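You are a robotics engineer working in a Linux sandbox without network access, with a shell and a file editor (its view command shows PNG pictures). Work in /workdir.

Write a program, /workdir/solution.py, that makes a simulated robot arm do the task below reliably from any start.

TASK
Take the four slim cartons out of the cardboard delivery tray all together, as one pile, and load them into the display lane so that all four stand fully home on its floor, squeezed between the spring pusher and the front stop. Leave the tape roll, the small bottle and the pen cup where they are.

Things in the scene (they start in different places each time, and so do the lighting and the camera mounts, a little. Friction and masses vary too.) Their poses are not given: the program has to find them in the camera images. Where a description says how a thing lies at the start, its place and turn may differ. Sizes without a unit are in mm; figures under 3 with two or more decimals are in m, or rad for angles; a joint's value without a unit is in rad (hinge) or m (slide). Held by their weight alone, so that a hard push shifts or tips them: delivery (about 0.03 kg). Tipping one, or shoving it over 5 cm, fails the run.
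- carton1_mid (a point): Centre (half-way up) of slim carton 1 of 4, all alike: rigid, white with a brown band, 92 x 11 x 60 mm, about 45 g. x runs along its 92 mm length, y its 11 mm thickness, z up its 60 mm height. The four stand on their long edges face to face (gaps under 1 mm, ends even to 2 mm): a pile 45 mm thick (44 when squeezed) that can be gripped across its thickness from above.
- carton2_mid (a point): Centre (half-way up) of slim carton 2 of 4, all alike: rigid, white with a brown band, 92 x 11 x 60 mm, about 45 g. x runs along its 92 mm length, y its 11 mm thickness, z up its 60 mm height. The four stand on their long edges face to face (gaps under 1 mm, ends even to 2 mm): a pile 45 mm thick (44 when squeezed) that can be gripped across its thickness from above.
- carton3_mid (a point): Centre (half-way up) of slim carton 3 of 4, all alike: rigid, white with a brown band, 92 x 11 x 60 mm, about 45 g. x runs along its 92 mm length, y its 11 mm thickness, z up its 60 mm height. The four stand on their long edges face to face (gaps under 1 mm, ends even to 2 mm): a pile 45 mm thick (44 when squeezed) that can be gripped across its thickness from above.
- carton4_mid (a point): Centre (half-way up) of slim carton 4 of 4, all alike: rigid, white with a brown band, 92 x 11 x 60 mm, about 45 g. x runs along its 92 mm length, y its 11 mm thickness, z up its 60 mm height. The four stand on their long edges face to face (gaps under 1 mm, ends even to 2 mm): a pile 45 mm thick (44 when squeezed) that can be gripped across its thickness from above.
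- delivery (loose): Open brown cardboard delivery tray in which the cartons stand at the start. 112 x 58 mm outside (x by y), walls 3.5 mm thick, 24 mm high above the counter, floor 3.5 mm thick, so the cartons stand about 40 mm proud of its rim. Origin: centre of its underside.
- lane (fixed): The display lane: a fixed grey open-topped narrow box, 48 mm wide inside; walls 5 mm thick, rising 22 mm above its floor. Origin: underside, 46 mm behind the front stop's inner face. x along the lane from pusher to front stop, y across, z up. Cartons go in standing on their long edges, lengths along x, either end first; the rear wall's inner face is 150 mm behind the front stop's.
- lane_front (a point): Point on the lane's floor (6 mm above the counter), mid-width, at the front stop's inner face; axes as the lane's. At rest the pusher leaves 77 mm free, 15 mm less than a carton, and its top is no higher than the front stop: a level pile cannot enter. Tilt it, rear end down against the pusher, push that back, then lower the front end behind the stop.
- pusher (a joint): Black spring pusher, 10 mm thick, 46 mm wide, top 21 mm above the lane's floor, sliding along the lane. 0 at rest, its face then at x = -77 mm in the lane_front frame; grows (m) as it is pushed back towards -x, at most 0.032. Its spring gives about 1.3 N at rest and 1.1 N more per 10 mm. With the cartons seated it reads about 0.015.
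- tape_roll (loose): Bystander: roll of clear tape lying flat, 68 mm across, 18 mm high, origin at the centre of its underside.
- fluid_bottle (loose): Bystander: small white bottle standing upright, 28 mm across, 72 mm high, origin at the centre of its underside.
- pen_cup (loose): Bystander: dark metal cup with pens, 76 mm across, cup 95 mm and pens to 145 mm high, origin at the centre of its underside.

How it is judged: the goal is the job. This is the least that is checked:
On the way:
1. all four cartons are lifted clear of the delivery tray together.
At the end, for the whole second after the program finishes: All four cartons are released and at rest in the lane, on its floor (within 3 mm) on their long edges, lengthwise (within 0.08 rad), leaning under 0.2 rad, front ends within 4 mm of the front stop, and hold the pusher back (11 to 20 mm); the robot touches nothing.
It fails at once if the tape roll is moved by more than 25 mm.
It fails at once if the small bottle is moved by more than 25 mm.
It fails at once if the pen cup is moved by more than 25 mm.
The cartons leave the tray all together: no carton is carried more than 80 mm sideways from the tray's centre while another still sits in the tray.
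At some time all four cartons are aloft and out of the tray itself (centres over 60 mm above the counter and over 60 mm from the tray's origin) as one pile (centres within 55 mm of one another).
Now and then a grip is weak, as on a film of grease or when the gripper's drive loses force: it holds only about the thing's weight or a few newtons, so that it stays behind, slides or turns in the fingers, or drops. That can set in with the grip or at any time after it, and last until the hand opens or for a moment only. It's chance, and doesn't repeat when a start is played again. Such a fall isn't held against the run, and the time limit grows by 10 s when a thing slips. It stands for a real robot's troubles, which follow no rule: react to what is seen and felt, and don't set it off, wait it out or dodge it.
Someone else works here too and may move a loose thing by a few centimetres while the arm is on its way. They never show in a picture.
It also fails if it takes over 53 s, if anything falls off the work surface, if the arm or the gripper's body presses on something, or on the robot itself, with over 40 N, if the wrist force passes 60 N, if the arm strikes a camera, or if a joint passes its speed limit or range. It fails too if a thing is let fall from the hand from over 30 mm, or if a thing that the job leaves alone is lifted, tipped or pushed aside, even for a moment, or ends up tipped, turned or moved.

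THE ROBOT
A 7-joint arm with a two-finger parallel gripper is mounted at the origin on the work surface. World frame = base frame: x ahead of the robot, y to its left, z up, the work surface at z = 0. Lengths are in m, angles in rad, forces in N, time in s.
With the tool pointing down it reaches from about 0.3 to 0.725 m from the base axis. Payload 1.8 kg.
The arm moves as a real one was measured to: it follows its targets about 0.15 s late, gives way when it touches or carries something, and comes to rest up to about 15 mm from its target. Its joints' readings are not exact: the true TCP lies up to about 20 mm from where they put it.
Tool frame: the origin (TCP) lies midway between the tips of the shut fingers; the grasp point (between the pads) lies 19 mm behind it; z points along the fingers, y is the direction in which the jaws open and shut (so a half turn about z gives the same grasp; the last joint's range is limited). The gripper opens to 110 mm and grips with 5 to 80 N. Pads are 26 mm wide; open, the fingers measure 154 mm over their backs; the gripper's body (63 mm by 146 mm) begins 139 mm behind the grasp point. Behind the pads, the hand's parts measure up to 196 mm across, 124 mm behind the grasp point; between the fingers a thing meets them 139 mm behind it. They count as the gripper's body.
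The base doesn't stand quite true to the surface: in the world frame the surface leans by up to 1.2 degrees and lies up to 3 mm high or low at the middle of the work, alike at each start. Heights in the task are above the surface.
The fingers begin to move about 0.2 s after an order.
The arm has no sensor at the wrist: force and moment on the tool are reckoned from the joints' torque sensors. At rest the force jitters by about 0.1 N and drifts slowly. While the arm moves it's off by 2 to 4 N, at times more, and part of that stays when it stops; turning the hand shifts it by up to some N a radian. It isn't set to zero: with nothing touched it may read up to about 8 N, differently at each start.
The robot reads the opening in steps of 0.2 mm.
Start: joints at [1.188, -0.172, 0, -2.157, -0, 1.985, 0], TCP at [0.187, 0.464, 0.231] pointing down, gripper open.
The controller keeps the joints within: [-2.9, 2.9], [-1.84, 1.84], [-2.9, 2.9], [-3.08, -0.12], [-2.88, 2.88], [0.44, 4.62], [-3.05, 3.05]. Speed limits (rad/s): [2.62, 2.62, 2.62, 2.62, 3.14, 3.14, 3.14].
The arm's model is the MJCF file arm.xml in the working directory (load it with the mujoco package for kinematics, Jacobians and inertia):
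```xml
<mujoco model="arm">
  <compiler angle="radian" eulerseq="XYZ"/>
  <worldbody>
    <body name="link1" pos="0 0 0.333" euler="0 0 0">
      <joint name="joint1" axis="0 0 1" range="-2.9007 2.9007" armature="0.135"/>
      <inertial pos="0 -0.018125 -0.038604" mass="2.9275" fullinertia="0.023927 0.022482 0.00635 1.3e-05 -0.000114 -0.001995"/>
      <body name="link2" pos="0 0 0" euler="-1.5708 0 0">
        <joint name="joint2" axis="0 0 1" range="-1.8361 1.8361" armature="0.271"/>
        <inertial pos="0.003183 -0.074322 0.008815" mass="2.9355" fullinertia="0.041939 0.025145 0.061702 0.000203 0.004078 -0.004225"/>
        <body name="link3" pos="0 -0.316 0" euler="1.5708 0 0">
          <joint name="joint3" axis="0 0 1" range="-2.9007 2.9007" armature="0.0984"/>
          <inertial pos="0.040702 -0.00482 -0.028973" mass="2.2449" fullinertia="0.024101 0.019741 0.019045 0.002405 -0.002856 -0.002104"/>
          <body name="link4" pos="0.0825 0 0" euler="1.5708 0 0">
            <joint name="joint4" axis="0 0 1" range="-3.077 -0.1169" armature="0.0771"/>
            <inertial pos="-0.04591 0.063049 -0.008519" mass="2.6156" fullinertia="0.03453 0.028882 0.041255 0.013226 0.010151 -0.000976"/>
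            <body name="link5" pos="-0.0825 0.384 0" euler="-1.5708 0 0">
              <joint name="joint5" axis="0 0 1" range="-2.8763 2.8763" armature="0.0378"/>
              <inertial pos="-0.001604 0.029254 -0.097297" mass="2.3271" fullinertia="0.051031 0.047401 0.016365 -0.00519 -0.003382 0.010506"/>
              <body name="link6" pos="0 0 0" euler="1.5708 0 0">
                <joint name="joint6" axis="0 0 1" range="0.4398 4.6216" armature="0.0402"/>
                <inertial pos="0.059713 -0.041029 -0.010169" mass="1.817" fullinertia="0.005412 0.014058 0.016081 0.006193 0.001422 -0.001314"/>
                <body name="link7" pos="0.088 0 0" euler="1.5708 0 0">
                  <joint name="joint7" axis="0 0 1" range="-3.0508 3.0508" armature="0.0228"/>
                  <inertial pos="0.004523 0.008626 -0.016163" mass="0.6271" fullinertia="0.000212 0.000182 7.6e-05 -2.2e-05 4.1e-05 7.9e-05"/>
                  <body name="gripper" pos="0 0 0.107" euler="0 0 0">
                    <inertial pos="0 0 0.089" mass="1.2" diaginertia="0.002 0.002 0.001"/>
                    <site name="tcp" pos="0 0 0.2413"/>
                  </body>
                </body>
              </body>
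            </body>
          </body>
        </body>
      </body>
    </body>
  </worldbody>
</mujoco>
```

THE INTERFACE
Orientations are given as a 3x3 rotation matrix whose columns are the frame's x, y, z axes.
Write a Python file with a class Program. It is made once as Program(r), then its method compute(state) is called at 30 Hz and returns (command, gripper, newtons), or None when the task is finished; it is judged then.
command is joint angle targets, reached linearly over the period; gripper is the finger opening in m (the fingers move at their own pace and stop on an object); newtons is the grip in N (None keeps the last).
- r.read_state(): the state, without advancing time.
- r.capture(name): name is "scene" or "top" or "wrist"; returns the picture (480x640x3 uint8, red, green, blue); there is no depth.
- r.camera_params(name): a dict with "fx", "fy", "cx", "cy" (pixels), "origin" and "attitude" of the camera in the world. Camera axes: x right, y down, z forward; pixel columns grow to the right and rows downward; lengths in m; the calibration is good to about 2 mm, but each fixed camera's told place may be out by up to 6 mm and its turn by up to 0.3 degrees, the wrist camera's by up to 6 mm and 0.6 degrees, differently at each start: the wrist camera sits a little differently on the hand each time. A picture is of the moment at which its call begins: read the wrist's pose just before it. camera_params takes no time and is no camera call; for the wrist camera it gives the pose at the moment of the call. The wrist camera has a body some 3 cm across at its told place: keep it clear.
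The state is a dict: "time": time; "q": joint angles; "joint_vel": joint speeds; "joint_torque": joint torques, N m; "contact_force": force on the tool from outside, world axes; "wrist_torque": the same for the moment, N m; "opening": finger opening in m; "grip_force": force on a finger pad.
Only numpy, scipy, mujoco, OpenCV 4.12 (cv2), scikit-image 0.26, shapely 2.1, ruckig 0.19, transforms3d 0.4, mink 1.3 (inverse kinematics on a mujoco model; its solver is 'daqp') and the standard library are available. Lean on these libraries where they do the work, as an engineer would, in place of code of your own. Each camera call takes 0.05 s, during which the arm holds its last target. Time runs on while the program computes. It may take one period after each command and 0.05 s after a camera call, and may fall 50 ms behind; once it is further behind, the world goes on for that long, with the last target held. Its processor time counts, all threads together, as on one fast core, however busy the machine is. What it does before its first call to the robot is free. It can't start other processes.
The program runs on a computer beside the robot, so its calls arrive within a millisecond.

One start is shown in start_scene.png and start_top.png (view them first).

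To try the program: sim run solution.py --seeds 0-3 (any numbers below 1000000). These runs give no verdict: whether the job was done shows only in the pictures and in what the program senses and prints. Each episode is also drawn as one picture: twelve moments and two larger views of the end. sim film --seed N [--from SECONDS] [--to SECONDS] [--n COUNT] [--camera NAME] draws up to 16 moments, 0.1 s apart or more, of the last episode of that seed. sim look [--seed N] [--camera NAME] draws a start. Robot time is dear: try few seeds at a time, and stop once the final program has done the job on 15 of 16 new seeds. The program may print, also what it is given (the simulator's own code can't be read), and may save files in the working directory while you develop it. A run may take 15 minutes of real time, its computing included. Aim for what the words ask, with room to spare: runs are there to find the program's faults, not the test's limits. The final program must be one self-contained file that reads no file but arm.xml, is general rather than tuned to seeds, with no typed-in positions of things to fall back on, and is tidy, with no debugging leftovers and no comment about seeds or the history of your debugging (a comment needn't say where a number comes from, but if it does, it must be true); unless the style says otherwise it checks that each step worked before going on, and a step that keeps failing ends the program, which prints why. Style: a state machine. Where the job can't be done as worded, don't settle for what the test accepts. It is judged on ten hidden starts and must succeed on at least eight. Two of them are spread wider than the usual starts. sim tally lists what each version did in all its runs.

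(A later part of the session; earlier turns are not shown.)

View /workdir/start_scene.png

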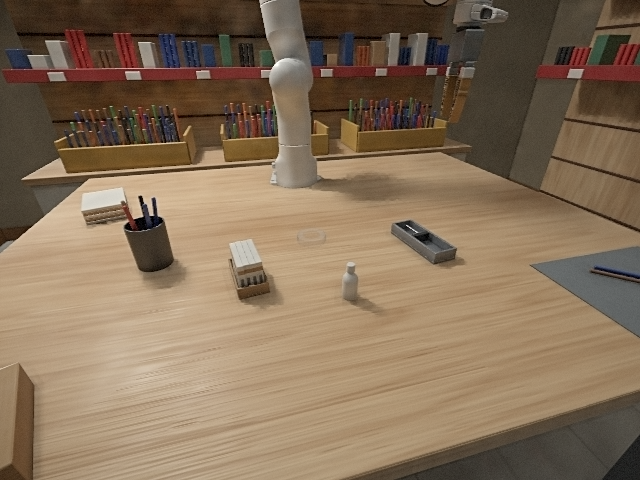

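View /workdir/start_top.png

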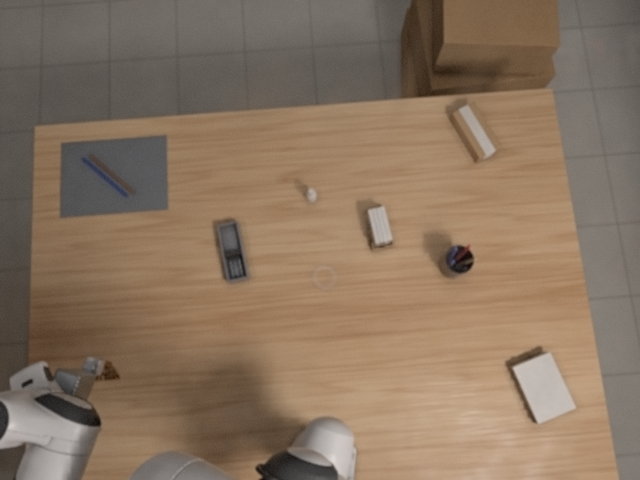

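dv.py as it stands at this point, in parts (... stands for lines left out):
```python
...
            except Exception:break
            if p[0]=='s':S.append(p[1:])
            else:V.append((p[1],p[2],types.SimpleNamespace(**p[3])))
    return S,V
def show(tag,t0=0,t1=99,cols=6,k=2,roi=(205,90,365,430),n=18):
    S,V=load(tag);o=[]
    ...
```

```bash
cd /workdir; rm d/run_*; python - <<'E'
s=open('b_vis.py').read()
s=s.replace('''def greyness(rgb):
    """Falls from white or grey to brown."""''','''def paleness(rgb):
    return -saturation(rgb)


def greyness(rgb):
    """Falls from grey to brown. It places an edge more exactly than paleness, but sees shadows too."""''')
i=s.index('def pile_edges');j=s.index('def pile_score')
s=s[:i]+'''def pile_edges(eye):
    """The top face seen from eye: two sides, three seams, four rear ends, four front ends. Where
    an end face shows, the sure mark is where white turns to brown, between the top and the band."""
    x, side = LENGTH / 2, PILE_WIDTH / 2 - BEVEL
    edges = [Edge((0.003 - x, s * side, 0), (x - 0.003, s * side, 0), (0, s, 0)) for s in (1, -1)]
    edges += [Edge((0.003 - x, y, 0), (x - 0.003, y, 0), (0, 1, 0), "seam") for y in (THICKNESS, 0, -THICKNESS)]
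    for s in (-1, 1):
        end, z, kind = (s * x, -0.004, "tint") if s * eye[0] > x + 0.015 else (s * (x - BEVEL), 0, "step")
        edges += [Edge((end, y - 0.004, z), (end, y + 0.004, z), (s, 0, 0), kind, i)
                  for i, y in enumerate((np.arange(4) - 1.5) * THICKNESS)]
    return edges


def fit_pile(view, guess, *args, **kwargs):
    return view.fit(whiteness, pile_edges((inv(guess) @ view.pose)[:3, 3]), guess, *args, **kwargs)


'''+s[j:]
s=s.replace('''    """The lane's outline seen from eye: left, right, front, rear. A wall whose outer face
    shows is bounded by its foot, any other by its rim."""
    def height(shows):
        return -LANE_FLOOR if shows else LANE_RIM
''','''    """The lane's outline seen from eye: left, right, front, rear. An outer face that shows
    mirrors the wood, so there the grey ends somewhere between rim and foot."""
    def height(shows):
        return (LANE_RIM - LANE_FLOOR) / 2 if shows else LANE_RIM
''')
s=s.replace('''def finger_edges''','''def fit_lane(view, guess, spread, reach):
    edges = lane_edges((inv(guess) @ view.pose)[:3, 3])
    rough = view.fit(paleness, edges, guess, spread, reach)
    return view.fit(greyness, edges, rough.pose, spread, 2)


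def finger_edges''')
s=s.replace("(reach, max(reach // 2, 3), 3, 2)","(reach, max(reach // 2, 2), 2, 2)")
open('b_vis.py','w').write(s)
s=open('d_prog.py').read()
s=s.replace("view.fit(whiteness, pile_edges(), ","fit_pile(view, ")
s=s.replace('''        edges = lane_edges((inv(self.lane) @ view.pose)[:3, 3])
        fit = view.fit(greyness, edges, self.lane,''','''        fit = fit_lane(view, self.lane,''')
s=s.replace('''        edges = lane_edges((inv(guess) @ view.pose)[:3, 3])
        fit = view.fit(greyness, edges, guess,''','''        fit = fit_lane(view, guess,''')
s=s.replace("self.lane @ frame((LANE_MIDDLE, 0, 0.13))","self.lane @ frame((LANE_MIDDLE - 0.015, 0, 0.11))")
s=s.replace("FRONT_GAP = 0.006 ","FRONT_GAP = 0.008 ")
s=s.replace("lower_edge(pile, 1)[0] < 0.003 - self.front_clearance()","lower_edge(pile, 1)[0] < 0.0045 - self.front_clearance()")
i=s.index('    def level(self)');j=s.index('    def seat(')
s=s[:i]+'''    def level(self):
        """Lower the front end behind the stop, taking a fresh look at the lane on the way."""
        for tilt in (0.6 * TILT, 0.25 * TILT, 0.0):
            goal = pile_by_edge(1, -self.front_clearance(), 0.006 + LENGTH * np.sin(tilt), tilt)
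            if not (yield from self.move(self.hand_for(goal), 0.05, limit=10.0)):
                return "withdraw"
            pile = self.held_in_lane()
        return "seat" if pile is not None and lower_edge(pile, 1)[2] < 0.012 else "withdraw"

'''+s[j:]
s=s.replace("pile_by_edge(1, 0.002 - self.front_clearance(), -0.006)","pile_by_edge(1, 0.003 - self.front_clearance(), -0.006)")
s=s.replace('''                x, _, z = lower_edge(inv(self.lane) @ self.pile, 1)
                return "level" if self.over_lane(self.pile) and x < 0.001 and z < LANE_RIM - 0.005 else "lift"''','''                highest = max(lower_edge(inv(self.lane) @ self.pile, end)[2] for end in (1, -1))
                return "seat" if self.over_lane(self.pile) and highest < 0.010 else "lift"''')
s=s.replace('''        yield from self.move(self.lane @ pile_by_edge(1, 0, 0) @ frame((0, 0, 0.04)), 0.12)
        yield from self.settle()
        self.pile = self.lane @ pile_by_edge(1, 0, 0)
''','''        self.pile = self.lane @ pile_by_edge(1, 0, 0)
        yield from self.move(self.hand() @ frame((0, 0, 0.045)), 0.15, blend=0.008)
        yield from self.move(self.pile @ frame((-0.03, 0, 0.035)), 0.15)
        yield from self.settle()
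''')
s=s.replace('''max(front[2], rear[2]) < 0.004:
''','''(front[2] + rear[2]) / 2 < 0.003 and abs(front[2] - rear[2]) < 0.007:
                    yield from self.side()  #DEV
''')
s=s.replace('''    def fault(self)''','''    def side(self):  #DEV
        self.name='side';s=1 if self.lane[1,3]>0 else -1  #DEV
        yield from self.move(self.pile@frame((-.05,0,.05)),.2);yield from self.move(self.pile@frame((-.05,-s*.15,.05)),.3);yield from self.wait(.3);v=self.look();v.lane=self.lane;v.s=-s  #DEV
    def fault(self)''')
s=s.replace("""        for p in self.pend: pickle.dump(p[:3]+({k:p[3][k] for k in p[3] if k!='channels'},) if p[0]=='v' else p,self.f)  #DEV""","""        for p in self.pend: pickle.dump(p[:3]+({k:p[3][k] for k in p[3] if k not in('channels','hidden')},),open(f"d/v_{self.tag}_{p[2]['time']:05.2f}.pkl",'wb')) if p[0]=='v' else pickle.dump(p,self.f)  #DEV""")
s=s.replace("print('tag',self.tag);self.f=None","print('tag',self.tag);self.f=None;import glob,os;[os.remove(f) for f in glob.glob(f'd/v_{self.tag}_*')]")
open('d_prog.py','w').write(s)
s=open('dv.py').read()
s=s.replace("    return S,V","    import glob\n    for n in sorted(glob.glob(f'd/v_{tag}_*')):\n        p=pickle.load(open(n,'rb'));V.append((p[1],p[2],types.SimpleNamespace(**p[3])))\n    return S,V")
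open('dv.py','w').write(s)
E
cat > side.py <<'E'
exec(open('a_head.py').read()+open('b_vis.py').read())
from dv import *
import sys
o=[]
for tag in sys.argv[1:]:
    S,V=load(tag);w=V[-1][2]
    v=View(w.rgb,dict(fx=w.K[0,0],fy=w.K[1,1],cx=w.K[0,2],cy=w.K[1,2]),w.pose)
    if not hasattr(w,'s'):continue
    p=v.plan(w.lane@frame((-.055,w.s*.022,.03),roll=np.pi/2),.075,.000125)[::-1,:,::-1][300:950].copy()
    cv2.putText(p,tag,(3,25),0,.8,(255,255,255),2);o.append(cv2.resize(p,None,fx=.75,fy=.75))
sheet(o,2)
E
sh mk.sh; sim run dev.py --seeds 5-8 > o.txt; cat o.txt; python side.py $(grep -o 'tag .*' o.txt | cut -c5-)
```

View /workdir/m.png

```text
seed 5: ran (52.82 s, 0.05 s of it while the program computed)
  peaks (forces smoothed over 0.04 s; joint_speed as a share of its limit): {'wrist_N': 11.61, 'joint_speed': 0.35}
  printed:
    tag 416_267
    0.03 survey [ 6.5 -1.1 -3.4 -1.4 -0.5 -1.2] [1.  1.  0.9 1.  1.  1. ]
    2.05 measure_lane [ 427.9  276.    13.9 -161.   -17.6    1. ] [1. 1. 1. 1.]
    2.05 measure_lane stripes 136.76422764227632 1145.5528455284557
    4.17 find_pile locate 1.0 [ 591.  -164.2   76.  -674.   -15.3    8.7] [1. 1. 1. 1. 1. 1. 1. 1. 1. 1. 1. 1. 1.] [ 0.5  0.5 -0.3 -0.7]
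    5.15 find_pile locate 1.0 [ 589.7 -162.7   73.6 -673.5  -15.8    7.7] [1. 1. 1. 1. 1. 1. 1. 1. 1. 1. 1. 1. 1.] [ 0.5  0.5 -0.3 -0.7]
    6.40 grasp peak 0.6/7.0 [ 0.4 -1.  -0.2 -0.9 -0.3 -0.5]
    7.20 grasp held [-1.8  0.  30.   1.   0.4 -0.1] [1.  0.1 0.9 1.  1.  1.  1.  1.  1.  1.  1.  1.  1. ] [ 0.5  0.3 -0.5 -0.3] 0.04171 49.999168497506616
    8.27 lift peak 4.7/15.0 [-2.2 -0.9 -1.8  0.   4.  -1.7]
    12.18 carry lane [-5.8  3.1 -0.   2.1 -0.  -0. ] [ 1.  1.  1. nan]
    12.18 carry    rel [ -17.4   -2.    62.5   -0.6 -300.9    0.6] [ 1.9 -3.1 -2.2]
    13.35 align lane [ 0.4 -0.2 -0.   1.4 -0.  -0. ] [nan 0.9 nan nan]
    13.35 align    rel [  18.7    1.2   55.6    0.1 -299.9    0.8] [ 1.9 -3.7 -2.3]
    13.78 align lane [ 0.1 -0.  -0.   0.6 -0.  -0. ] [nan 0.9 nan nan]
    13.78 align    rel [  19.1    0.7   55.6    1.4 -299.9   -0.1] [ 2.  -3.5 -2.4]
    14.85 enter peak 0.7/6.0 [-0.5 -0.6 -0.1  0.  -0.1 -0.4]
    14.85 enter lane [ 0.5 -0.2 -0.   0.3  0.   0. ] [nan  1. nan nan]
    14.85 enter    rel [  18.    -0.3   36.    -0.2 -300.1   -0.4] [ 1.1 -3.2 -1.9]
    15.95 push peak 3.6/12.0 [ 3.3  0.7  1.  -4.3 -3.   3.2]
    16.17 push lane [-1.1  0.4 -0.   1.4 -0.  -0. ] [nan  1.  1. nan]
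    16.17 push    rel [  -4.1    0.3   38.3   -5.5 -303.     4.5] [ 4.7 -3.8 -1.6]
    17.12 level peak 4.3/10.0 [ 2.9  0.8  1.3 -2.1 -2.5  4. ]
    17.17 level lane [ 1.9 -1.3  0.  -0.9  0.   0. ] [ 1.  1.  1. nan]
    17.17 level    rel [  -7.2    2.1   24.3   -1.6 -182.4    4.5] [ 5.2 -5.   1.2]
    18.08 level peak 0.1/10.0 [ 1.8  0.8  0.4 -2.  -1.4  2.5]
    18.08 level lane [ 1.7 -1.3 -0.  -0.8  0.   0. ] [ 1.  1.  1. nan]
    18.08 level    rel [ -7.9   2.1  13.5  -1.3 -76.4   2.6] [ 6.7 -4.7 -1.5]
    18.93 level peak 0.5/10.0 [ 0.7  1.2  0.1 -0.6  0.2  3. ]
    18.93 level lane [ 0.3 -1.  -0.  -0.4 -0.  -0. ] [ 1.  1.  1. nan]
    18.93 level    rel [-7.6  2.2  6.1 -0.2  0.2  3. ] [ 7.  -4.1 -1.1]
    19.68 seat blocked [-0.5  0.8  5.5 -5.2  1.1  2. ]
    19.68 seat lane [-0.4 -0.1 -0.  -0.7  0.  -0. ] [ 1.  1.  1. nan]
    19.68 seat    rel [-5.1  0.8 -0.6 -4.5  1.1  2. ] [ 8.5 -5.5  5.5]
    22.87 verify locate 1.0 [ 381.   283.8   76.7 -164.2  -44.6    0. ] [1. 1. 1. 1. 1. 1. 1. 1. 1. 1. 1. 1. 1.] [ 0.1  0.1 -0.  -0.1]
    22.87 verify lane [ 2.4  0.9  0.1 -0.9  0.1 -0. ] [1. 1. 1. 1.]
    22.87 verify FINAL [ 1.2 -0.1  4.8] [-90.7   0.3   2.3] [ 0.1  0.1 -0.  -0.1] worst watch [ 1.7 13.6]
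    22.92 verify locate 1.0 [ 381.1  283.8   76.7 -164.4  -46.1   -1. ] [1. 1. 1. 1. 1. 1. 1. 1. 1. 1. 1. 1. 1.] [ 0.1  0.1 -0.  -0.2]
    22.92 verify lane [-0.   0.  -0.1  0.4 -0.1  0. ] [1. 1. 1. 1.]
    22.92 verify FINAL [ 1.4 -0.3  5. ] [-90.5   0.3   2.4] [ 0.1  0.1 -0.  -0.2] worst watch [ 1.7 13.6]
    the pile is not fully home
    24.13 find_pile locate 1.0 [ 381.6  283.9   74.2 -165.7  -59.5   -1.5] [1. 1. 1. 1. 1. 1. 1. 1. 1. 1. 1. 1. 1.] [ 0.   0.   0.1 -0.2]
    25.18 find_pile locate 1.0 [ 379.7  284.4   73.6 -164.9  -50.2   -2.4] [1. 1. 1. 1. 1. 1. 1. 1. 1. 1. 1. 1. 1.] [-0.  0. -0.  0.]
    26.43 grasp peak 1.8/7.0 [-0.5  1.   0.9  0.7 -1.2  2.5]
    27.63 grasp held [ 0.2 -0.2 30.4 -2.3  1.5 -0.2] [0.9 1.  1.  1.  1.  1.  1.  1.  1.  1.  1.  1.  1. ] [ 0.1  0.1 -0.  -0.1] 0.04171 49.99983962243782
    28.03 seat blocked [  3.6   0.8   7.1  -5.8 -21.9  -8.6]
    28.03 seat lane [-2.4 -0.5  0.   0.9  0.   0. ] [ 1.  1.  1. nan]
    28.03 seat    rel [  1.6   0.8   2.1  -6.8 -21.9  -8.5] [-0.3 -4.   8. ]
    30.75 verify locate 1.0 [ 381.3  284.9   76.2 -161.5  -19.     0. ] [1. 1. 1. 1. 1. 1. 1. 1. 1. 1. 1. 1. 1.] [ 0.1  0.1 -0.  -0.1]
    30.75 verify lane [ 2.3  0.6 -0.1 -1.1 -0.2 -0. ] [1. 1. 1. 1.]
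    30.75 verify FINAL [-0.1  1.   3.4] [-92.1   1.3   3.2] [ 0.1  0.1 -0.  -0.1] worst watch [ 1.7 13.6]
    30.80 verify locate 1.0 [ 381.3  284.9   76.5 -162.6  -26.1   -0.9] [1. 1. 1. 1. 1. 1. 1. 1. 1. 1. 1. 1. 1.] [ 0.1  0.1 -0.  -0.1]
    30.80 verify lane [ 0.  -0.1 -0.  -0.4 -0.   0. ] [1. 1. 1. 1.]
    30.80 verify FINAL [0.3 0.9 4. ] [-91.7   1.3   3.2] [ 0.1  0.1 -0.  -0.1] worst watch [ 1.7 13.6]
    the pile is not fully home
    32.12 find_pile locate 1.0 [ 381.7  285.1   72.5 -164.1  -31.7   -1.6] [1. 1. 1. 1. 1. 1. 1. 1. 1. 1. 1. 1. 1.] [ 0.1  0.  -0.  -0.1]
    33.17 find_pile locate 0.99 [ 380.1  285.1   72.6 -163.2  -29.6   -2.6] [0.9 1.  1.  1.  1.  1.  1.  1.  1.  1.  1.  1.  1. ] [-0.  0.  0. -0.]
    34.42 grasp peak 1.3/7.0 [-0.4  0.4  1.1 -0.9 -0.9  1.7]
    35.22 grasp held [-0.1 -0.  30.1  0.8  1.2 -0.2] [0.9 1.  1.  1.  1.  1.  1.  1.  1.  1.  1.  1.  1. ] [ 0.1  0.   0.  -0.1] 0.04171 50.00227113492656
    35.62 seat blocked [  3.4   1.1   6.5  -1.4 -10.2  -2.4]
    35.62 seat lane [-2.4 -0.6 -0.   0.6 -0.   0. ] [ 1.  1.  1. nan]
    35.62 seat    rel [  1.1   1.6   1.   -2.  -10.2  -2.4] [ 0.9 -5.  10.7]
    38.37 verify locate 1.0 [ 381.3  285.2   76.1 -162.   -23.8    0.1] [1. 1. 1. 1. 1. 1. 1. 1. 1. 1. 1. 1. 1.] [ 0.   0.   0.  -0.1]
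    38.37 verify lane [ 2.5  0.6  0.1 -0.6  0.2  0. ] [1. 1. 1. 1.]
    38.37 verify FINAL [-0.   1.4  3.4] [-92.    1.6   2.8] [ 0.   0.   0.  -0.1] worst watch [ 1.7 13.6]
    38.42 verify locate 1.0 [ 381.3  285.2   76.4 -162.7  -30.3   -0.8] [1. 1. 1. 1. 1. 1. 1. 1. 1. 1. 1. 1. 1.] [ 0.   0.1  0.  -0.1]
    38.42 verify lane [-0.   0.   0.1  0.1  0.1  0. ] [1. 1. 1. 1.]
    38.42 verify FINAL [0.4 1.2 3.9] [-91.6   1.6   2.7] [ 0.   0.1  0.  -0.1] worst watch [ 1.7 13.6]
    the pile is not fully home
    39.70 find_pile locate 1.0 [ 381.7  285.3   72.8 -164.5  -37.    -1.3] [1. 1. 1. 1. 1. 1. 1. 1. 1. 1. 1. 1. 1.] [-0.1 -0.   0.   0.1]
    40.75 find_pile locate 0.99 [ 380.1  285.5   72.7 -163.5  -34.1   -2.3] [0.9 1.  1.  1.  1.  1.  1.  1.  1.  1.  1.  1.  1. ] [-0.1  0.1  0.1 -0.1]
    42.00 grasp peak 1.4/7.0 [-0.2  0.3  1.1 -1.2 -1.2  1.5]
    42.83 grasp held [-0.4 -0.  30.1  0.8  1.5 -0.2] [0.9 1.  1.  1.  1.  1.  1.  1.  1.  1.  1.  1.  1. ] [ 0.2  0.2 -0.1 -0.2] 0.04171 50.001450520218214
    43.23 seat blocked [  3.2   1.3   6.4  -1.3 -12.7  -0.2]
    43.23 seat lane [-2.6 -0.6 -0.   0.6 -0.  -0. ] [ 1.  1.  1. nan]
    43.23 seat    rel [  1.1   1.9   1.   -1.9 -12.7  -0.2] [ 0.  -6.5 10.2]
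    46.22 verify locate 0.93 [ 381.4  285.3   76.1 -161.1  -20.8    0.3] [1.  0.4 1.  1.  1.  1.  1.  1.  1.  1.  1.  1.  1. ] [ 0.  0.  0. -0.]
    46.22 verify lane [2.6 0.7 0.  0.3 0.1 0. ] [1. 1. 1. 1.]
    46.22 verify FINAL [-0.2  1.4  3.2] [-92.2   1.7   2.9] [ 0.  0.  0. -0.] worst watch [ 1.7 13.6]
    46.27 verify locate 1.0 [ 381.3  285.2   76.7 -162.3  -29.5   -0.7] [1. 1. 1. 1. 1. 1. 1. 1. 1. 1. 1. 1. 1.] [ 0.   0.  -0.  -0.1]
    46.27 verify lane [-0.  -0.  -0.  -0.5 -0.   0. ] [1. 1. 1. 1.]
    46.27 verify FINAL [0.4 1.3 4.1] [-91.6   1.6   3. ] [ 0.   0.  -0.  -0.1] worst watch [ 1.7 13.6]
    the pile is not fully home
    47.35 find_pile locate 1.0 [ 381.8  285.4   73.4 -164.5  -41.5   -1.3] [1. 1. 1. 1. 1. 1. 1. 1. 1. 1. 1. 1. 1.] [-0. -0.  0.  0.]
    48.40 find_pile locate 0.98 [ 380.2  285.6   73.6 -164.8  -45.8   -2.2] [0.9 1.  1.  1.  1.  1.  1.  1.  1.  1.  1.  1.  1. ] [-0.  0.  0. -0.]
    49.62 grasp peak 0.8/7.0 [-0.  -0.3  1.1 -0.5 -1.   0.6]
    50.45 grasp held [-0.5 -0.2 29.9 -0.5  1.7 -0.2] [0.9 1.  1.  1.  1.  1.  1.  1.  1.  1.  1.  1.  1. ] [ 0.2  0.  -0.  -0.1] 0.04171 49.9962058480196
    50.70 seat blocked [  3.6   1.2   7.2  -5.4 -26.   -2.5]
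    50.70 seat lane [-2.5 -0.4 -0.   0.3 -0.  -0. ] [ 1.  1.  1. nan]
    50.70 seat    rel [  1.9   1.3   2.4  -5.8 -26.   -2.5] [-1.6 -6.8  8.4]
    stopped in release: out of time
seed 6: ran (52.83 s, 0.06 s of it while the program computed)
  peaks (forces smoothed over 0.04 s; joint_speed as a share of its limit): {'wrist_N': 12.37, 'joint_speed': 0.49}
  printed:
    tag 475_-159
    0.03 survey [ 1.8 -2.   5.4 -0.2  1.5  1. ] [1.  1.  0.9 0.8 1.  0.8]
    2.66 measure_lane [ 486.3 -164.4   12.7  -91.9   -9.5  -13.3] [1. 1. 1. 1.]
    2.66 measure_lane stripes 77.99186991869921 845.2195121951221
    5.17 find_pile locate 1.0 [548.4 264.9  71.3 -86.8  -9.8 -13.5] [1. 1. 1. 1. 1. 1. 1. 1. 1. 1. 1. 1. 1.] [-0.5  1.3 -0.3 -0.5]
    6.19 find_pile locate 1.0 [546.5 264.9  68.5 -86.2 -10.4 -13.8] [1. 1. 1. 1. 1. 1. 1. 1. 1. 1. 1. 1. 1.] [-0.5  1.3 -0.3 -0.5]
    7.47 grasp peak 1.6/7.0 [-0.3  0.6  0.  -1.   1.2  1.8]
    8.28 grasp held [-0.6  0.2 30.8  1.3 -3.1  0.2] [1. 1. 1. 1. 1. 1. 1. 1. 1. 1. 1. 1. 1.] [-0.2  1.2 -0.5 -0.4] 0.04171 49.999970552325976
    9.34 lift peak 3.9/15.0 [-2.2 -2.1 -2.1 -0.3  4.7 -4.3]
    12.31 carry lane [-0.7  0.1  0.4  0.5  0.3  0. ] [1. 1. 1. 1.]
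    12.31 carry    rel [ -22.8    0.7   63.9    2.8 -303.9    0.2] [ 0.7 -1.9 -0.4]
    13.54 align lane [-0.   0.5 -0.   2.  -0.  -0. ] [1.  0.8 nan nan]
    13.54 align    rel [  19.    -1.1   55.9   -5.9 -300.7    0.3] [ 2.2 -2.1 -0.7]
    14.61 enter peak 1.0/6.0 [ 0.  -0.5 -0.   0.5 -0.5 -0. ]
    14.61 enter lane [-0.  -0.1  0.  -0.2  0.   0. ] [1.  0.8 nan nan]
    14.61 enter    rel [  18.9   -0.4   36.2    0.8 -300.5   -0.2] [ 1.4 -1.2  0.3]
    15.74 push peak 4.6/12.0 [ 3.6  0.1  1.2  2.2 -7.7 -2.3]
    15.96 push lane [-0.4  0.1  0.5  0.5  0.6 -0. ] [1.  1.  1.  0.9]
    15.96 push    rel [  -4.6    0.    38.3    1.8 -308.2   -3. ] [ 5.9 -0.8 -0.1]
    16.99 level peak 2.7/10.0 [ 2.3 -0.7  1.2 -0.7 -2.1 -2.2]
    16.99 level lane [ 0.1  0.5 -0.1  1.7 -0.1 -0. ] [1. 1. 1. 1.]
    16.99 level    rel [  -6.2   -1.3   24.2   -2.5 -182.1   -2. ] [ 5.8 -1.9  0.7]
    17.94 level peak 0.1/10.0 [ 1.8 -0.8  0.7  0.4 -2.2 -1. ]
    17.99 level lane [ 0.1  0.1 -0.5 -0.4 -0.7 -0.1] [1. 1. 1. 1.]
    17.99 level    rel [ -6.4  -0.9  14.3   0.8 -76.5  -0.9] [ 5.1 -1.8  0. ]
    18.81 level peak 0.4/10.0 [ 0.8 -1.   0.9 -2.  -0.3 -2.3]
    18.81 level lane [-1.   0.  -0.8 -0.3 -1.3 -0. ] [1. 1. 1. 1.]
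    18.81 level    rel [-6.4 -1.2  7.6 -1.7  1.  -2.3] [ 5.  -2.  -0.1]
    19.52 seat blocked [-0.2 -1.1  7.8 -1.4 -0.4 -2.3]
    19.52 seat lane [-0.3  0.  -0.5 -0.9 -0.9 -0. ] [1. 1. 1. 1.]
    19.52 seat    rel [-5.  -1.2  2.3 -0.5  0.5 -2.3] [ 2.9 -0.6  7.1]
    22.64 verify locate 1.0 [ 439.4 -159.6   75.9  -92.   -19.7  -14.5] [1. 1. 1. 1. 1. 1. 1. 1. 1. 1. 1. 1. 1.] [ 0.   0.   0.1 -0.1]
    22.64 verify lane [ 2.1 -0.9  0.4 -1.6  0.6 -0. ] [1. 1. 1. 1.]
    22.64 verify FINAL [ 0.2 -0.9  4.7] [-91.8  -0.7   3.9] [ 0.   0.   0.1 -0.1] worst watch [ 2.1 13.8]
    22.69 verify locate 1.0 [ 439.4 -159.7   76.2  -91.7  -19.   -15.5] [1. 1. 1. 1. 1. 1. 1. 1. 1. 1. 1. 1. 1.] [ 0. -0. -0. -0.]
    22.69 verify lane [-0.  -0.1  0.2 -0.5  0.3 -0. ] [1. 1. 1. 1.]
    22.69 verify FINAL [ 0.2 -0.9  4.8] [-91.8  -0.8   4. ] [ 0. -0. -0. -0.] worst watch [ 2.1 13.8]
    the pile is not fully home
    23.94 find_pile locate 1.0 [ 439.3 -160.2   74.3  -94.9  -46.2  -16. ] [1. 1. 1. 1. 1. 1. 1. 1. 1. 1. 1. 1. 1.] [-0.   0.1  0.  -0.1]
    24.96 find_pile locate 1.0 [ 438.7 -159.3   74.7  -92.7  -40.1  -17.2] [1. 1. 1. 1. 1. 1. 1. 1. 1. 1. 1. 1. 1.] [ 0.   0.   0.  -0.1]
    26.18 grasp peak 1.3/7.0 [-0.2 -0.5  1.  -1.2 -1.4  0.4]
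    27.01 grasp held [-0.3  0.4 29.2  0.2  1.9 -0.3] [1. 1. 1. 1. 1. 1. 1. 1. 1. 1. 1. 1. 1.] [ 0. -0. -0.  0.] 0.04171 50.00424982756158
    27.32 seat blocked [  4.1  -0.7   8.8  -3.1 -23.8  -2.4]
    27.38 seat lane [-1.5  0.9 -0.5  1.6 -0.9 -0.1] [1.  1.  1.  0.9]
    27.38 seat    rel [  1.3  -1.8   4.3  -4.7 -22.   -2.1] [-4.7 -0.9 12. ]
    30.46 verify locate 1.0 [ 439.4 -160.2   75.8  -91.8  -18.4  -14.1] [1. 1. 1. 1. 1. 1. 1. 1. 1. 1. 1. 1. 1.] [ 0.  0. -0. -0.]
    30.46 verify lane [ 1.6 -0.8  0.3 -1.   0.5  0. ] [1. 1. 1. 1.]
    30.46 verify FINAL [ 0.2 -1.5  4.6] [-91.8  -1.3   3.9] [ 0.  0. -0. -0.] worst watch [ 2.1 13.8]
    30.51 verify locate 1.0 [ 439.4 -160.2   75.9  -91.7  -18.7  -14.8] [1. 1. 1. 1. 1. 1. 1. 1. 1. 1. 1. 1. 1.] [-0.  0.  0. -0.]
    30.51 verify lane [ 0.  -0.   0.1 -0.1  0.2  0. ] [1. 1. 1. 1.]
    30.51 verify FINAL [ 0.1 -1.5  4.5] [-91.9  -1.4   3.8] [-0.  0.  0. -0.] worst watch [ 2.1 13.8]
    the pile is not fully home
    31.59 find_pile locate 1.0 [ 439.2 -160.8   74.3  -95.4  -43.7  -15.1] [1. 1. 1. 1. 1. 1. 1. 1. 1. 1. 1. 1. 1.] [ 0.1  0.   0.  -0.1]
    32.61 find_pile locate 0.99 [ 438.6 -160.    74.2  -92.7  -34.5  -16.2] [1.  1.  1.  1.  1.  1.  1.  1.  1.  1.  1.  1.  0.8] [-0.  0. -0.  0.]
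    33.86 grasp peak 0.6/7.0 [-0.   0.4  1.1 -2.9 -1.8  2.3]
    34.69 grasp held [-0.6  0.5 29.1  1.   1.2 -0.2] [1. 1. 1. 1. 1. 1. 1. 1. 1. 1. 1. 1. 1.] [-0.  0.  0. -0.] 0.04171 50.003067784891755
    34.88 seat blocked [  3.9  -0.4   8.4  -1.2 -23.2  -2.3]
    34.88 seat lane [-1.7  0.9 -0.5  1.5 -0.8 -0.1] [1.  1.  1.  0.9]
    34.88 seat    rel [  1.2  -1.4   3.9  -2.6 -22.4  -2.3] [-2.8  1.5 11.1]
    37.73 verify locate 1.0 [ 439.3 -160.1   76.2  -92.3  -31.5  -14.4] [1. 1. 1. 1. 1. 1. 1. 1. 1. 1. 1. 1. 1.] [ 0.   0.   0.  -0.1]
    37.73 verify lane [ 1.6 -0.9  0.5 -1.7  0.7  0. ] [1. 1. 1. 1.]
    37.73 verify FINAL [ 0.8 -1.4  5.5] [-91.2  -1.2   3.6] [ 0.   0.   0.  -0.1] worst watch [ 2.1 13.8]
    37.77 verify locate 1.0 [ 439.4 -160.1   76.2  -92.1  -28.9  -15.1] [1. 1. 1. 1. 1. 1. 1. 1. 1. 1. 1. 1. 1.] [ 0.1  0.  -0.  -0. ]
    37.77 verify lane [-0.  -0.1  0.2 -0.6  0.4 -0. ] [1. 1. 1. 1.]
    37.77 verify FINAL [ 0.7 -1.3  5.1] [-91.3  -1.2   3.5] [ 0.1  0.  -0.  -0. ] worst watch [ 2.1 13.8]
    the pile is not fully home
    39.12 find_pile locate 1.0 [ 439.2 -160.6   73.6  -93.3  -36.6  -15.5] [1. 1. 1. 1. 1. 1. 1. 1. 1. 1. 1. 1. 1.] [-0.  -0.   0.1 -0. ]
    40.14 find_pile locate 1.0 [ 438.6 -159.8   74.2  -91.7  -35.6  -16.6] [1. 1. 1. 1. 1. 1. 1. 1. 1. 1. 1. 1. 1.] [ 0. -0.  0. -0.]
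    41.36 grasp peak 0.9/7.0 [ 0.2  0.   1.2 -1.1 -2.3  1.1]
    42.19 grasp held [-0.7  0.5 29.2  1.1  1.9 -0.2] [1. 1. 1. 1. 1. 1. 1. 1. 1. 1. 1. 1. 1.] [-0.   0.  -0.   0.1] 0.04171 50.00132280640173
    42.38 seat blocked [  3.9  -0.5   8.3  -0.5 -24.5  -2.4]
    42.38 seat lane [-1.5  0.8 -0.6  1.7 -0.9 -0. ] [1.  1.  1.  0.9]
    42.38 seat    rel [  1.2  -1.5   4.   -2.2 -23.5  -2.4] [-2.5  0.9  8.9]
    45.23 verify locate 1.0 [ 439.4 -160.1   75.9  -92.1  -26.5  -14.4] [1. 1. 1. 1. 1. 1. 1. 1. 1. 1. 1. 1. 1.] [ 0.  0. -0.  0.]
    45.23 verify lane [ 1.5 -0.8  0.5 -1.6  0.8 -0. ] [1. 1. 1. 1.]
    45.23 verify FINAL [ 0.5 -1.3  4.8] [-91.5  -1.2   3.3] [ 0.  0. -0.  0.] worst watch [ 2.1 13.8]
    45.27 verify locate 1.0 [ 439.4 -160.1   76.2  -91.3  -23.8  -15.2] [1. 1. 1. 1. 1. 1. 1. 1. 1. 1. 1. 1. 1.] [-0. -0.  0. -0.]
    45.27 verify lane [-0.   0.1  0.2  0.7  0.3 -0. ] [1. 1. 1. 1.]
    45.27 verify FINAL [ 0.4 -1.4  4.8] [-91.6  -1.3   3.5] [-0. -0.  0. -0.] worst watch [ 2.1 13.8]
    the pile is not fully home
    46.62 find_pile locate 1.0 [ 439.1 -160.5   73.2  -93.3  -32.9  -15.6] [1. 1. 1. 1. 1. 1. 1. 1. 1. 1. 1. 1. 1.] [-0.  -0.   0.1 -0. ]
    47.71 find_pile locate 1.0 [ 438.6 -159.8   74.6  -92.5  -38.8  -16.8] [1. 1. 1. 1. 1. 1. 1. 1. 1. 1. 1. 1. 1.] [ 0. -0. -0.  0.]
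    48.92 grasp peak 1.4/7.0 [ 0.2  0.5  1.2  0.5 -1.8  0.1]
    49.73 grasp held [-0.7  0.5 28.8 -0.1  1.6 -0.3] [1. 1. 1. 1. 1. 1. 1. 1. 1. 1. 1. 1. 1.] [ 0.   0.  -0.  -0.1] 0.04171 50.003594115860324
    49.91 seat blocked [  4.   -0.2   8.2  -2.2 -27.5  -3.2]
    49.91 seat lane [-1.6  1.  -0.7  1.9 -1.1 -0. ] [1.  1.  1.  0.9]
    49.91 seat    rel [  1.4  -1.4   4.2  -4.1 -26.4  -3.2] [-4.   0.7  9.2]
    stopped in verify: out of time
seed 7: ran (34.83 s, 0.06 s of it while the program computed)
  peaks (forces smoothed over 0.04 s; joint_speed as a share of its limit): {'wrist_N': 9.96, 'joint_speed': 0.37}
  printed:
    tag 567_207
    0.03 survey [ 1.4  1.6  0.8  2.5  0.6 -0.6] [1.  1.  0.8 1.  0.9 1. ]
    2.12 measure_lane [ 584.2  213.3   14.1 -191.8  -11.6    5.5] [1. 1. 1. 1.]
    2.12 measure_lane stripes 54.82113821138206 641.4959349593496
    4.38 find_pile locate 1.0 [602.7 -98.3  73.5 101.2 -12.9   1.1] [1. 1. 1. 1. 1. 1. 1. 1. 1. 1. 1. 1. 1.] [-0.2 -0.2  0.6 -0.3]
    5.89 find_pile locate 0.99 [602.1 -97.5  73.6 102.5 -13.   -0.1] [1.  0.9 1.  1.  1.  1.  1.  1.  1.  1.  1.  1.  1. ] [-0.2 -0.2  0.6 -0.3]
    7.14 grasp peak 1.5/7.0 [ 0.1 -1.3 -0.1  1.7 -1.1 -1.2]
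    7.94 grasp held [-0.6  0.1 30.3  0.2  2.2 -0.3] [1.  0.5 1.  1.  1.  1.  1.  1.  1.  1.  1.  1.  1. ] [-0.1 -0.1  0.7 -0.5] 0.04171 49.989836624837324
    9.01 lift peak 5.8/15.0 [-3.2  1.1 -2.   0.2  7.6  2.3]
    12.89 carry lane [-3.9  3.1  0.2  1.7  0.2 -0. ] [1. 1. 1. 1.]
    12.89 carry    rel [ -18.8   -1.7   62.3    0.3 -301.6    1.9] [ 0.3 -5.4 -1.1]
    14.09 align lane [ 0.3 -0.8  0.   0.7 -0.   0. ] [ 1.  1. nan nan]
    14.09 align    rel [  18.     1.    55.6    1.3 -299.    -1.6] [-0.9 -5.  -1. ]
    15.16 enter peak 0.5/6.0 [ 0.4  0.4  0.2 -1.3 -1.3  0. ]
    15.16 enter lane [-0.7  0.1 -0.   1.3 -0.  -0. ] [ 1.  1. nan nan]
    15.16 enter    rel [  19.9    0.2   36.6   -2.8 -301.2    0.4] [-0.3 -5.7 -1.3]
    16.29 push peak 2.7/12.0 [ 2.8 -0.1  0.7 -3.2 -3.5  1.5]
    16.51 push lane [-0.2  0.6 -0.   0.6 -0.   0. ] [ 1.  1.  1. nan]
    16.51 push    rel [  -5.3   -0.8   37.8   -4.  -303.4    2.5] [ 2.5 -4.8 -0.9]
    17.54 level peak 2.7/10.0 [ 2.8 -0.6  1.8 -0.3 -2.9  2.7]
    17.54 level lane [ 1.8 -1.7 -0.1 -1.  -0.1 -0. ] [1. 1. 1. 1.]
    17.54 level    rel [  -7.3    1.1   25.     0.6 -182.8    2.8] [ 3.2 -7.   0.8]
    18.49 level peak 1.3/10.0 [ 2.1  0.2  0.6 -2.6 -1.9  2. ]
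    18.54 level lane [ 1.  -1.3 -0.4 -1.3 -0.7 -0. ] [1. 1. 1. 1.]
    18.54 level    rel [ -6.9   1.5  14.2  -1.3 -76.2   2.2] [ 3.  -7.1  1.1]
    19.36 level peak 0.0/10.0 [0.8 0.6 0.7 0.  0.  2.9]
    19.36 level lane [ 0.7 -0.8 -0.3 -0.1 -0.5 -0. ] [1. 1. 1. 1.]
    19.36 level    rel [-7.9  1.5  7.   0.1  0.5  2.9] [ 4.  -7.  -1.2]
    20.18 seat blocked [-1.5  1.4  7.3 -1.  -0.1  3.1]
    20.18 seat lane [-0.7 -0.1 -0.6 -0.7 -1.  -0. ] [1. 1. 1. 1.]
    20.18 seat    rel [-5.8  1.5  1.9 -0.3  0.9  3.2] [ 2.  -6.3  3.7]
    23.36 verify locate 1.0 [ 538.   222.6   76.9 -196.9  -39.1    4.1] [1. 1. 1. 1. 1. 1. 1. 1. 1. 1. 1. 1. 1.] [ 0.1 -0.  -0.1 -0. ]
    23.36 verify lane [ 1.5  0.3  0.4 -3.3  0.6 -0. ] [1. 1. 1. 1.]
    23.36 verify FINAL [1.5 1.  5.5] [-90.5   1.2   3.1] [ 0.1 -0.  -0.1 -0. ] worst watch [ 0.8 11.5]
    23.41 verify locate 1.0 [ 538.   222.6   77.2 -197.4  -43.1    2.8] [1. 1. 1. 1. 1. 1. 1. 1. 1. 1. 1. 1. 1.] [ 0.1 -0.  -0.  -0. ]
    23.41 verify lane [ 0.  -0.   0.2 -0.1  0.4 -0. ] [1. 1. 1. 1.]
    23.41 verify FINAL [1.7 0.9 5.8] [-90.2   1.2   3. ] [ 0.1 -0.  -0.  -0. ] worst watch [ 0.8 11.5]
    the pile is not fully home
    24.79 find_pile locate 1.0 [ 538.5  222.1   76.1 -198.5  -55.     2.1] [1. 1. 1. 1. 1. 1. 1. 1. 1. 1. 1. 1. 1.] [ 0.  -0.2 -0.1  0.2]
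    25.84 find_pile locate 1.0 [ 537.3  222.8   75.3 -196.6  -46.8    0.8] [1. 1. 1. 1. 1. 1. 1. 1. 1. 1. 1. 1. 1.] [ 0. -0. -0.  0.]
    27.09 grasp peak 0.2/7.0 [-0.7  0.7  0.7  2.1 -0.6  0. ]
    27.89 grasp held [ 0.1 -0.1 29.5 -2.4  2.1 -0.3] [0.9 1.  1.  1.  1.  1.  1.  1.  1.  1.  1.  1.  1. ] [ 0.1 -0.1 -0.1 -0. ] 0.04171 49.997741351357945
    28.36 seat blocked [  4.5   1.4   8.4  -4.1 -23.8  -1.1]
    28.36 seat lane [-1.1 -0.1 -0.   3.3 -0.1 -0. ] [ 1.  1.  1. nan]
    28.36 seat    rel [  1.3   1.3   3.6  -7.4 -23.7  -1.1] [-2.1 -6.7  8.2]
    31.34 verify locate 0.9 [ 538.3  223.2   76.1 -193.5  -15.5    4.7] [1.  0.2 1.  1.  1.  1.  1.  1.  1.  1.  1.  1.  1. ] [ 0.  -0.1 -0.   0.1]
    31.34 verify lane [ 1.3  0.1  0.1 -2.7  0.2 -0. ] [1. 1. 1. 1.]
    31.34 verify FINAL [0.1 1.8 3.3] [-91.9   1.9   3. ] [ 0.  -0.1 -0.   0.1] worst watch [ 1.1 11.5]
    31.39 verify locate 0.95 [ 538.4  223.3   74.8 -188.5   13.5    3.7] [1.  0.6 1.  1.  1.  1.  1.  1.  1.  1.  1.  1.  1. ] [-0.  -0.1 -0.   0.1]
    31.39 verify lane [-0.  -0.1  0.1 -0.5  0.2 -0. ] [1. 1. 1. 1.]
    31.39 verify FINAL [-1.6  2.2  0.6] [-93.6   1.7   2.9] [-0.  -0.1 -0.   0.1] worst watch [ 1.1 11.5]
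    done: the four cartons stand in the lane
seed 8: ran (52.81 s, 0.11 s of it while the program computed)
  peaks (forces smoothed over 0.04 s; joint_speed as a share of its limit): {'wrist_N': 14.39, 'joint_speed': 0.47}
  printed:
    tag 525_-145
    0.03 survey [ 0.6  1.8  0.8 -4.8  1.2 -2.5] [1.  1.  0.8 1.  1.  0.9]
    2.71 measure_lane [ 536.4 -153.7   15.   190.8   -7.    -8. ] [1. 1. 1. 1.]
    2.71 measure_lane stripes 59.04878048780486 991.4552845528457
    4.99 find_pile locate 1.0 [566.7 174.2  70.6  74.7  -8.5  -7.4] [1. 1. 1. 1. 1. 1. 1. 1. 1. 1. 1. 1. 1.] [ 0.2 -0.3  0.4 -0.3]
    6.51 find_pile locate 1.0 [565.5 174.7  70.5  75.6  -9.9  -7.9] [1. 1. 1. 1. 1. 1. 1. 1. 1. 1. 1. 1. 1.] [ 0.1 -0.4  0.6 -0.2]
    7.76 grasp peak 1.8/7.0 [ 0.3  0.6 -0.3 -2.6 -0.8  2.2]
    8.56 grasp held [-1.4 -0.2 30.6  2.9 -0.6  0.2] [1.  0.9 1.  1.  1.  1.  1.  1.  1.  1.  1.  1.  1. ] [-0.1 -0.4  0.5  0. ] 0.04171 49.99540825809504
    9.62 lift peak 5.1/15.0 [-3.4 -1.5 -2.2 -0.4  8.1 -3. ]
    12.31 carry lane [-2.2 -0.6  0.3 -0.8  0.3 -0. ] [1. 1. 1. 1.]
    12.31 carry    rel [ -21.7    1.1   63.8    4.4 -303.5   -2.1] [-3.1  4.  -1.9]
    13.51 align lane [-0.   0.8  0.  -3.6  0.1  0. ] [1.  0.9 nan nan]
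    13.51 align    rel [  18.4   -1.2   55.6    0.3 -299.2    0.3] [-2.3  4.8 -3.2]
    14.01 align lane [ 0.3  0.1 -0.   0.6 -0.  -0. ] [1.  0.9 nan nan]
    14.01 align    rel [  18.7   -0.2   55.6    0.9 -299.2    0.6] [-2.4  5.1 -3.2]
    15.07 enter peak 1.0/6.0 [ 0.5  0.  -0.3  1.  -1.3  0.1]
    15.07 enter lane [-0.4  0.3 -0.  -0.   0.  -0. ] [1.  0.9 nan nan]
    15.07 enter    rel [  19.8   -0.3   36.1    1.1 -301.3   -0.2] [-2.4  4.6 -3.1]
    16.21 push peak 4.0/12.0 [ 2.9 -0.   0.9  3.2 -4.6 -1.3]
    16.43 push lane [-0.3 -0.4 -0.   1.7 -0.  -0. ] [ 1.  1.  1. nan]
    16.43 push    rel [  -5.1    0.4   38.1    1.6 -304.5   -2.3] [ 1.5  5.2 -2.8]
    17.46 level peak 3.9/10.0 [ 2.2 -0.9  1.3 -0.8 -2.2 -4.1]
    17.46 level lane [ 1.2  1.  -0.2  1.5 -0.3 -0. ] [1. 1. 1. 1.]
    17.46 level    rel [  -7.3   -2.    24.5   -2.3 -181.9   -3.9] [ 1.2  5.8 -1.4]
    18.41 level peak 2.1/10.0 [ 1.6 -1.1  1.   0.8 -2.2 -2.1]
    18.46 level lane [ 0.4  0.7 -0.3  2.7 -0.5 -0.1] [1. 1. 1. 1.]
    18.46 level    rel [ -6.9  -1.8  14.5  -1.8 -76.7  -2.1] [2.1 5.3 0.3]
    19.27 level peak 0.7/10.0 [ 0.8 -1.2  0.9 -1.7 -0.5 -3.6]
    19.27 level lane [-0.8  0.4 -0.2  1.8 -0.2 -0.1] [1.  1.  1.  0.1]
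    19.27 level    rel [-6.4 -1.8  7.1 -3.4 -0.3 -3.5] [0.9 5.2 0.5]
    19.99 seat blocked [-0.4 -0.8  6.8 -1.5  0.4 -2.8]
    19.99 seat lane [ 0.   0.2 -0.3  0.1 -0.4 -0. ] [1.  1.  1.  0.4]
    19.99 seat    rel [-5.4 -1.2  1.  -1.6  0.9 -2.8] [-2.   5.9  6. ]
    23.18 verify locate 1.0 [ 490.3 -162.1   79.6  184.   -60.3   -8.4] [1. 1. 1. 1. 1. 1. 1. 1. 1. 1. 1. 1. 1.] [ 0.  0. -0. -0.]
    23.18 verify lane [ 1.7 -2.  -0.  -4.  -0.  -0. ] [1. 1. 1. 1.]
    23.18 verify FINAL [ 2.8 -0.9  8.1] [-89.1  -0.2   3.3] [ 0.  0. -0. -0.] worst watch [ 2.8 12.5]
    23.23 verify locate 1.0 [ 490.2 -162.1   79.6  184.2  -60.7   -8.6] [1. 1. 1. 1. 1. 1. 1. 1. 1. 1. 1. 1. 1.] [ 0. -0. -0.  0.]
    23.23 verify lane [-0.1 -0.1 -0.1 -0.5 -0.1 -0. ] [1. 1. 1. 1.]
    23.23 verify FINAL [ 2.9 -0.8  8.2] [-88.9  -0.2   3.4] [ 0. -0. -0.  0.] worst watch [ 2.8 12.5]
    the pile is not fully home
    24.61 find_pile locate 1.0 [ 490.6 -162.7   77.8  184.9  -58.8   -8.7] [1. 1. 1. 1. 1. 1. 1. 1. 1. 1. 1. 1. 1.] [-0.  -0.  -0.   0.1]
    25.62 find_pile locate 0.97 [ 489.2 -161.4   75.2  189.1  -22.8   -8.5] [1.  0.8 1.  1.  1.  1.  1.  1.  1.  1.  1.  1.  1. ] [-0.3  0.   0.1  0.2]
    26.91 grasp peak 1.5/7.0 [-0.2 -0.5  0.4 -1.3 -0.7 -0. ]
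    27.74 grasp held [ 0.  -0.3 30.4  1.2  1.   0.1] [1. 1. 1. 1. 1. 1. 1. 1. 1. 1. 1. 1. 1.] [-0.3 -0.2  0.2  0.3] 0.04171 50.00287508679321
    28.27 seat blocked [  4.2  -0.2   8.   -1.2 -12.9  -2. ]
    28.27 seat lane [-1.6  1.9 -0.   3.6 -0.1 -0. ] [ 1.  1.  1. nan]
    28.27 seat    rel [  1.1  -2.2   2.6  -4.9 -12.8  -2. ] [-5.4  8.  11.7]
    31.43 verify locate 1.0 [ 490.6 -163.7   77.1  191.2   -1.3   -8. ] [1. 1. 1. 1. 1. 1. 1. 1. 1. 1. 1. 1. 1.] [-0.1 -0.   0.1  0. ]
    31.43 verify lane [ 1.8 -1.9 -0.  -4.2 -0.1 -0. ] [1. 1. 1. 1.]
    31.43 verify FINAL [-0.7 -2.   3. ] [-92.7  -2.2   3.7] [-0.1 -0.   0.1  0. ] worst watch [ 2.8 12.5]
    31.48 verify locate 1.0 [ 490.7 -163.7   77.7  190.1  -13.4   -7.8] [1. 1. 1. 1. 1. 1. 1. 1. 1. 1. 1. 1. 1.] [-0.1 -0.   0.   0.1]
    31.48 verify lane [-0.   0.   0.   0.3  0.  -0. ] [1. 1. 1. 1.]
    31.48 verify FINAL [ 0.  -2.2  4.2] [-92.   -2.2   3.7] [-0.1 -0.   0.   0.1] worst watch [ 2.8 12.5]
    the pile is not fully home
    32.69 find_pile locate 1.0 [ 490.6 -164.4   75.7  186.3  -32.2   -7.5] [1. 1. 1. 1. 1. 1. 1. 1. 1. 1. 1. 1. 1.] [-0.1  0.1  0.  -0. ]
    33.71 find_pile locate 1.0 [ 489.7 -163.2   75.   189.2  -12.7   -7.1] [1. 1. 1. 1. 1. 1. 1. 1. 1. 1. 1. 1. 1.] [-0.3 -0.1  0.1  0.2]
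    34.96 grasp peak 1.6/7.0 [-0.1 -0.4  0.9 -3.3 -1.3  0.8]
    35.79 grasp held [-0.1 -0.3 29.6  3.4  0.9  0.1] [ 1.  1.  1.  1.  1. nan  1.  1.  1.  1.  1.  1.  1.] [ 0.1 -0.2 -0.1  0.1] 0.041904 50.03365313707036
    36.19 seat blocked [ 3.8 -1.1  7.4  0.3 -3.   0.6]
    36.19 seat lane [-2.1  1.8 -0.1  3.9 -0.1 -0. ] [ 1.  1.  1. nan]
    36.19 seat    rel [ 0.9 -2.8  1.6 -3.6 -2.9  0.6] [-6.9  8.3 15.7]
    38.88 verify locate 1.0 [ 490.9 -164.5   78.6  190.3  -24.9   -8.3] [1. 1. 1. 1. 1. 1. 1. 1. 1. 1. 1. 1. 1.] [-0.1 -0.   0.1  0.1]
    38.88 verify lane [ 2.  -1.4 -0.   0.  -0.1 -0. ] [1. 1. 1. 1.]
    38.88 verify FINAL [ 0.8 -3.4  5.6] [-91.2  -3.    4.1] [-0.1 -0.   0.1  0.1] worst watch [ 2.8 12.5]
    38.92 verify locate 1.0 [ 490.9 -164.5   78.8  189.9  -30.    -8.1] [1. 1. 1. 1. 1. 1. 1. 1. 1. 1. 1. 1. 1.] [-0.1 -0.   0.1  0.1]
    38.92 verify lane [-0.  -0.  -0.  -0.1 -0.1 -0. ] [1. 1. 1. 1.]
    38.92 verify FINAL [ 1.1 -3.4  6.1] [-90.9  -3.    4.2] [-0.1 -0.   0.1  0.1] worst watch [ 2.8 12.5]
    the pile is not fully home
    40.27 find_pile locate 1.0 [ 490.9 -165.2   76.4  188.3  -32.6   -8. ] [1. 1. 1. 1. 1. 1. 1. 1. 1. 1. 1. 1. 1.] [-0.1 -0.   0.   0.1]
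    41.79 find_pile locate 1.0 [ 489.9 -163.8   75.4  189.9  -17.    -7.2] [1. 1. 1. 1. 1. 1. 1. 1. 1. 1. 1. 1. 1.] [-0.2 -0.   0.1  0.1]
    43.04 grasp peak 1.3/7.0 [ 0.5 -0.6  1.3  0.3 -3.4  1.4]
    44.34 grasp held [-0.1 -0.3 29.7  4.2 -2.   0.1] [ 1.  1.  1.  1.  1. nan  1.  1.  1.  1.  1.  1.  1.] [ 0.2 -0.1 -0.1  0. ] 0.041904 49.997415428242675
    44.59 seat blocked [ 4.  -1.   7.9 -2.  -8.2  1.9]
    44.59 seat lane [-1.9  1.4  0.  -0.  -0.  -0. ] [ 1.  1.  1. nan]
    44.59 seat    rel [ 1.1 -2.4  2.2 -1.9 -8.2  1.8] [-6.1  7.6 11.5]
    47.71 verify locate 1.0 [ 490.8 -164.3   78.8  189.8  -31.2   -8.3] [1. 1. 1. 1. 1. 1. 1. 1. 1. 1. 1. 1. 1.] [-0.1  0.   0.   0. ]
    47.71 verify lane [ 1.9 -1.5  0.1 -2.1 -0.   0. ] [1. 1. 1. 1.]
    47.71 verify FINAL [ 1.1 -3.   6. ] [-90.8  -2.9   4. ] [-0.1  0.   0.   0. ] worst watch [ 2.8 12.5]
    47.76 verify locate 1.0 [ 490.7 -164.3   78.5  190.1  -33.4   -8.1] [1. 1. 1. 1. 1. 1. 1. 1. 1. 1. 1. 1. 1.] [-0. -0.  0.  0.]
    47.76 verify lane [ 0.1 -0.1  0.1 -0.5 -0.1 -0. ] [1. 1. 1. 1.]
    47.76 verify FINAL [ 1.1 -2.9  5.7] [-90.9  -2.8   3.5] [-0. -0.  0.  0.] worst watch [ 2.8 12.5]
    the pile is not fully home
    49.11 find_pile locate 1.0 [ 490.8 -165.    76.   188.6  -31.9   -7.8] [1. 1. 1. 1. 1. 1. 1. 1. 1. 1. 1. 1. 1.] [-0.1 -0.   0.   0.1]
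    50.12 find_pile locate 1.0 [ 489.8 -163.7   75.   191.1  -11.2   -7.4] [1. 1. 1. 1. 1. 1. 1. 1. 1. 1. 1. 1. 1.] [-0.1 -0.   0.   0.2]
    51.38 grasp peak 1.7/7.0 [-0.1 -0.5  0.9 -2.4 -1.4  0.9]
    stopped in grasp: out of time
seed 5 drawn, picture: /workdir/pics/film_25_5.png
seed 6 drawn, picture: /workdir/pics/film_25_6.png
seed 7 drawn, picture: /workdir/pics/film_25_7.png
seed 8 drawn, picture: /workdir/pics/film_25_8.png
4 run
```

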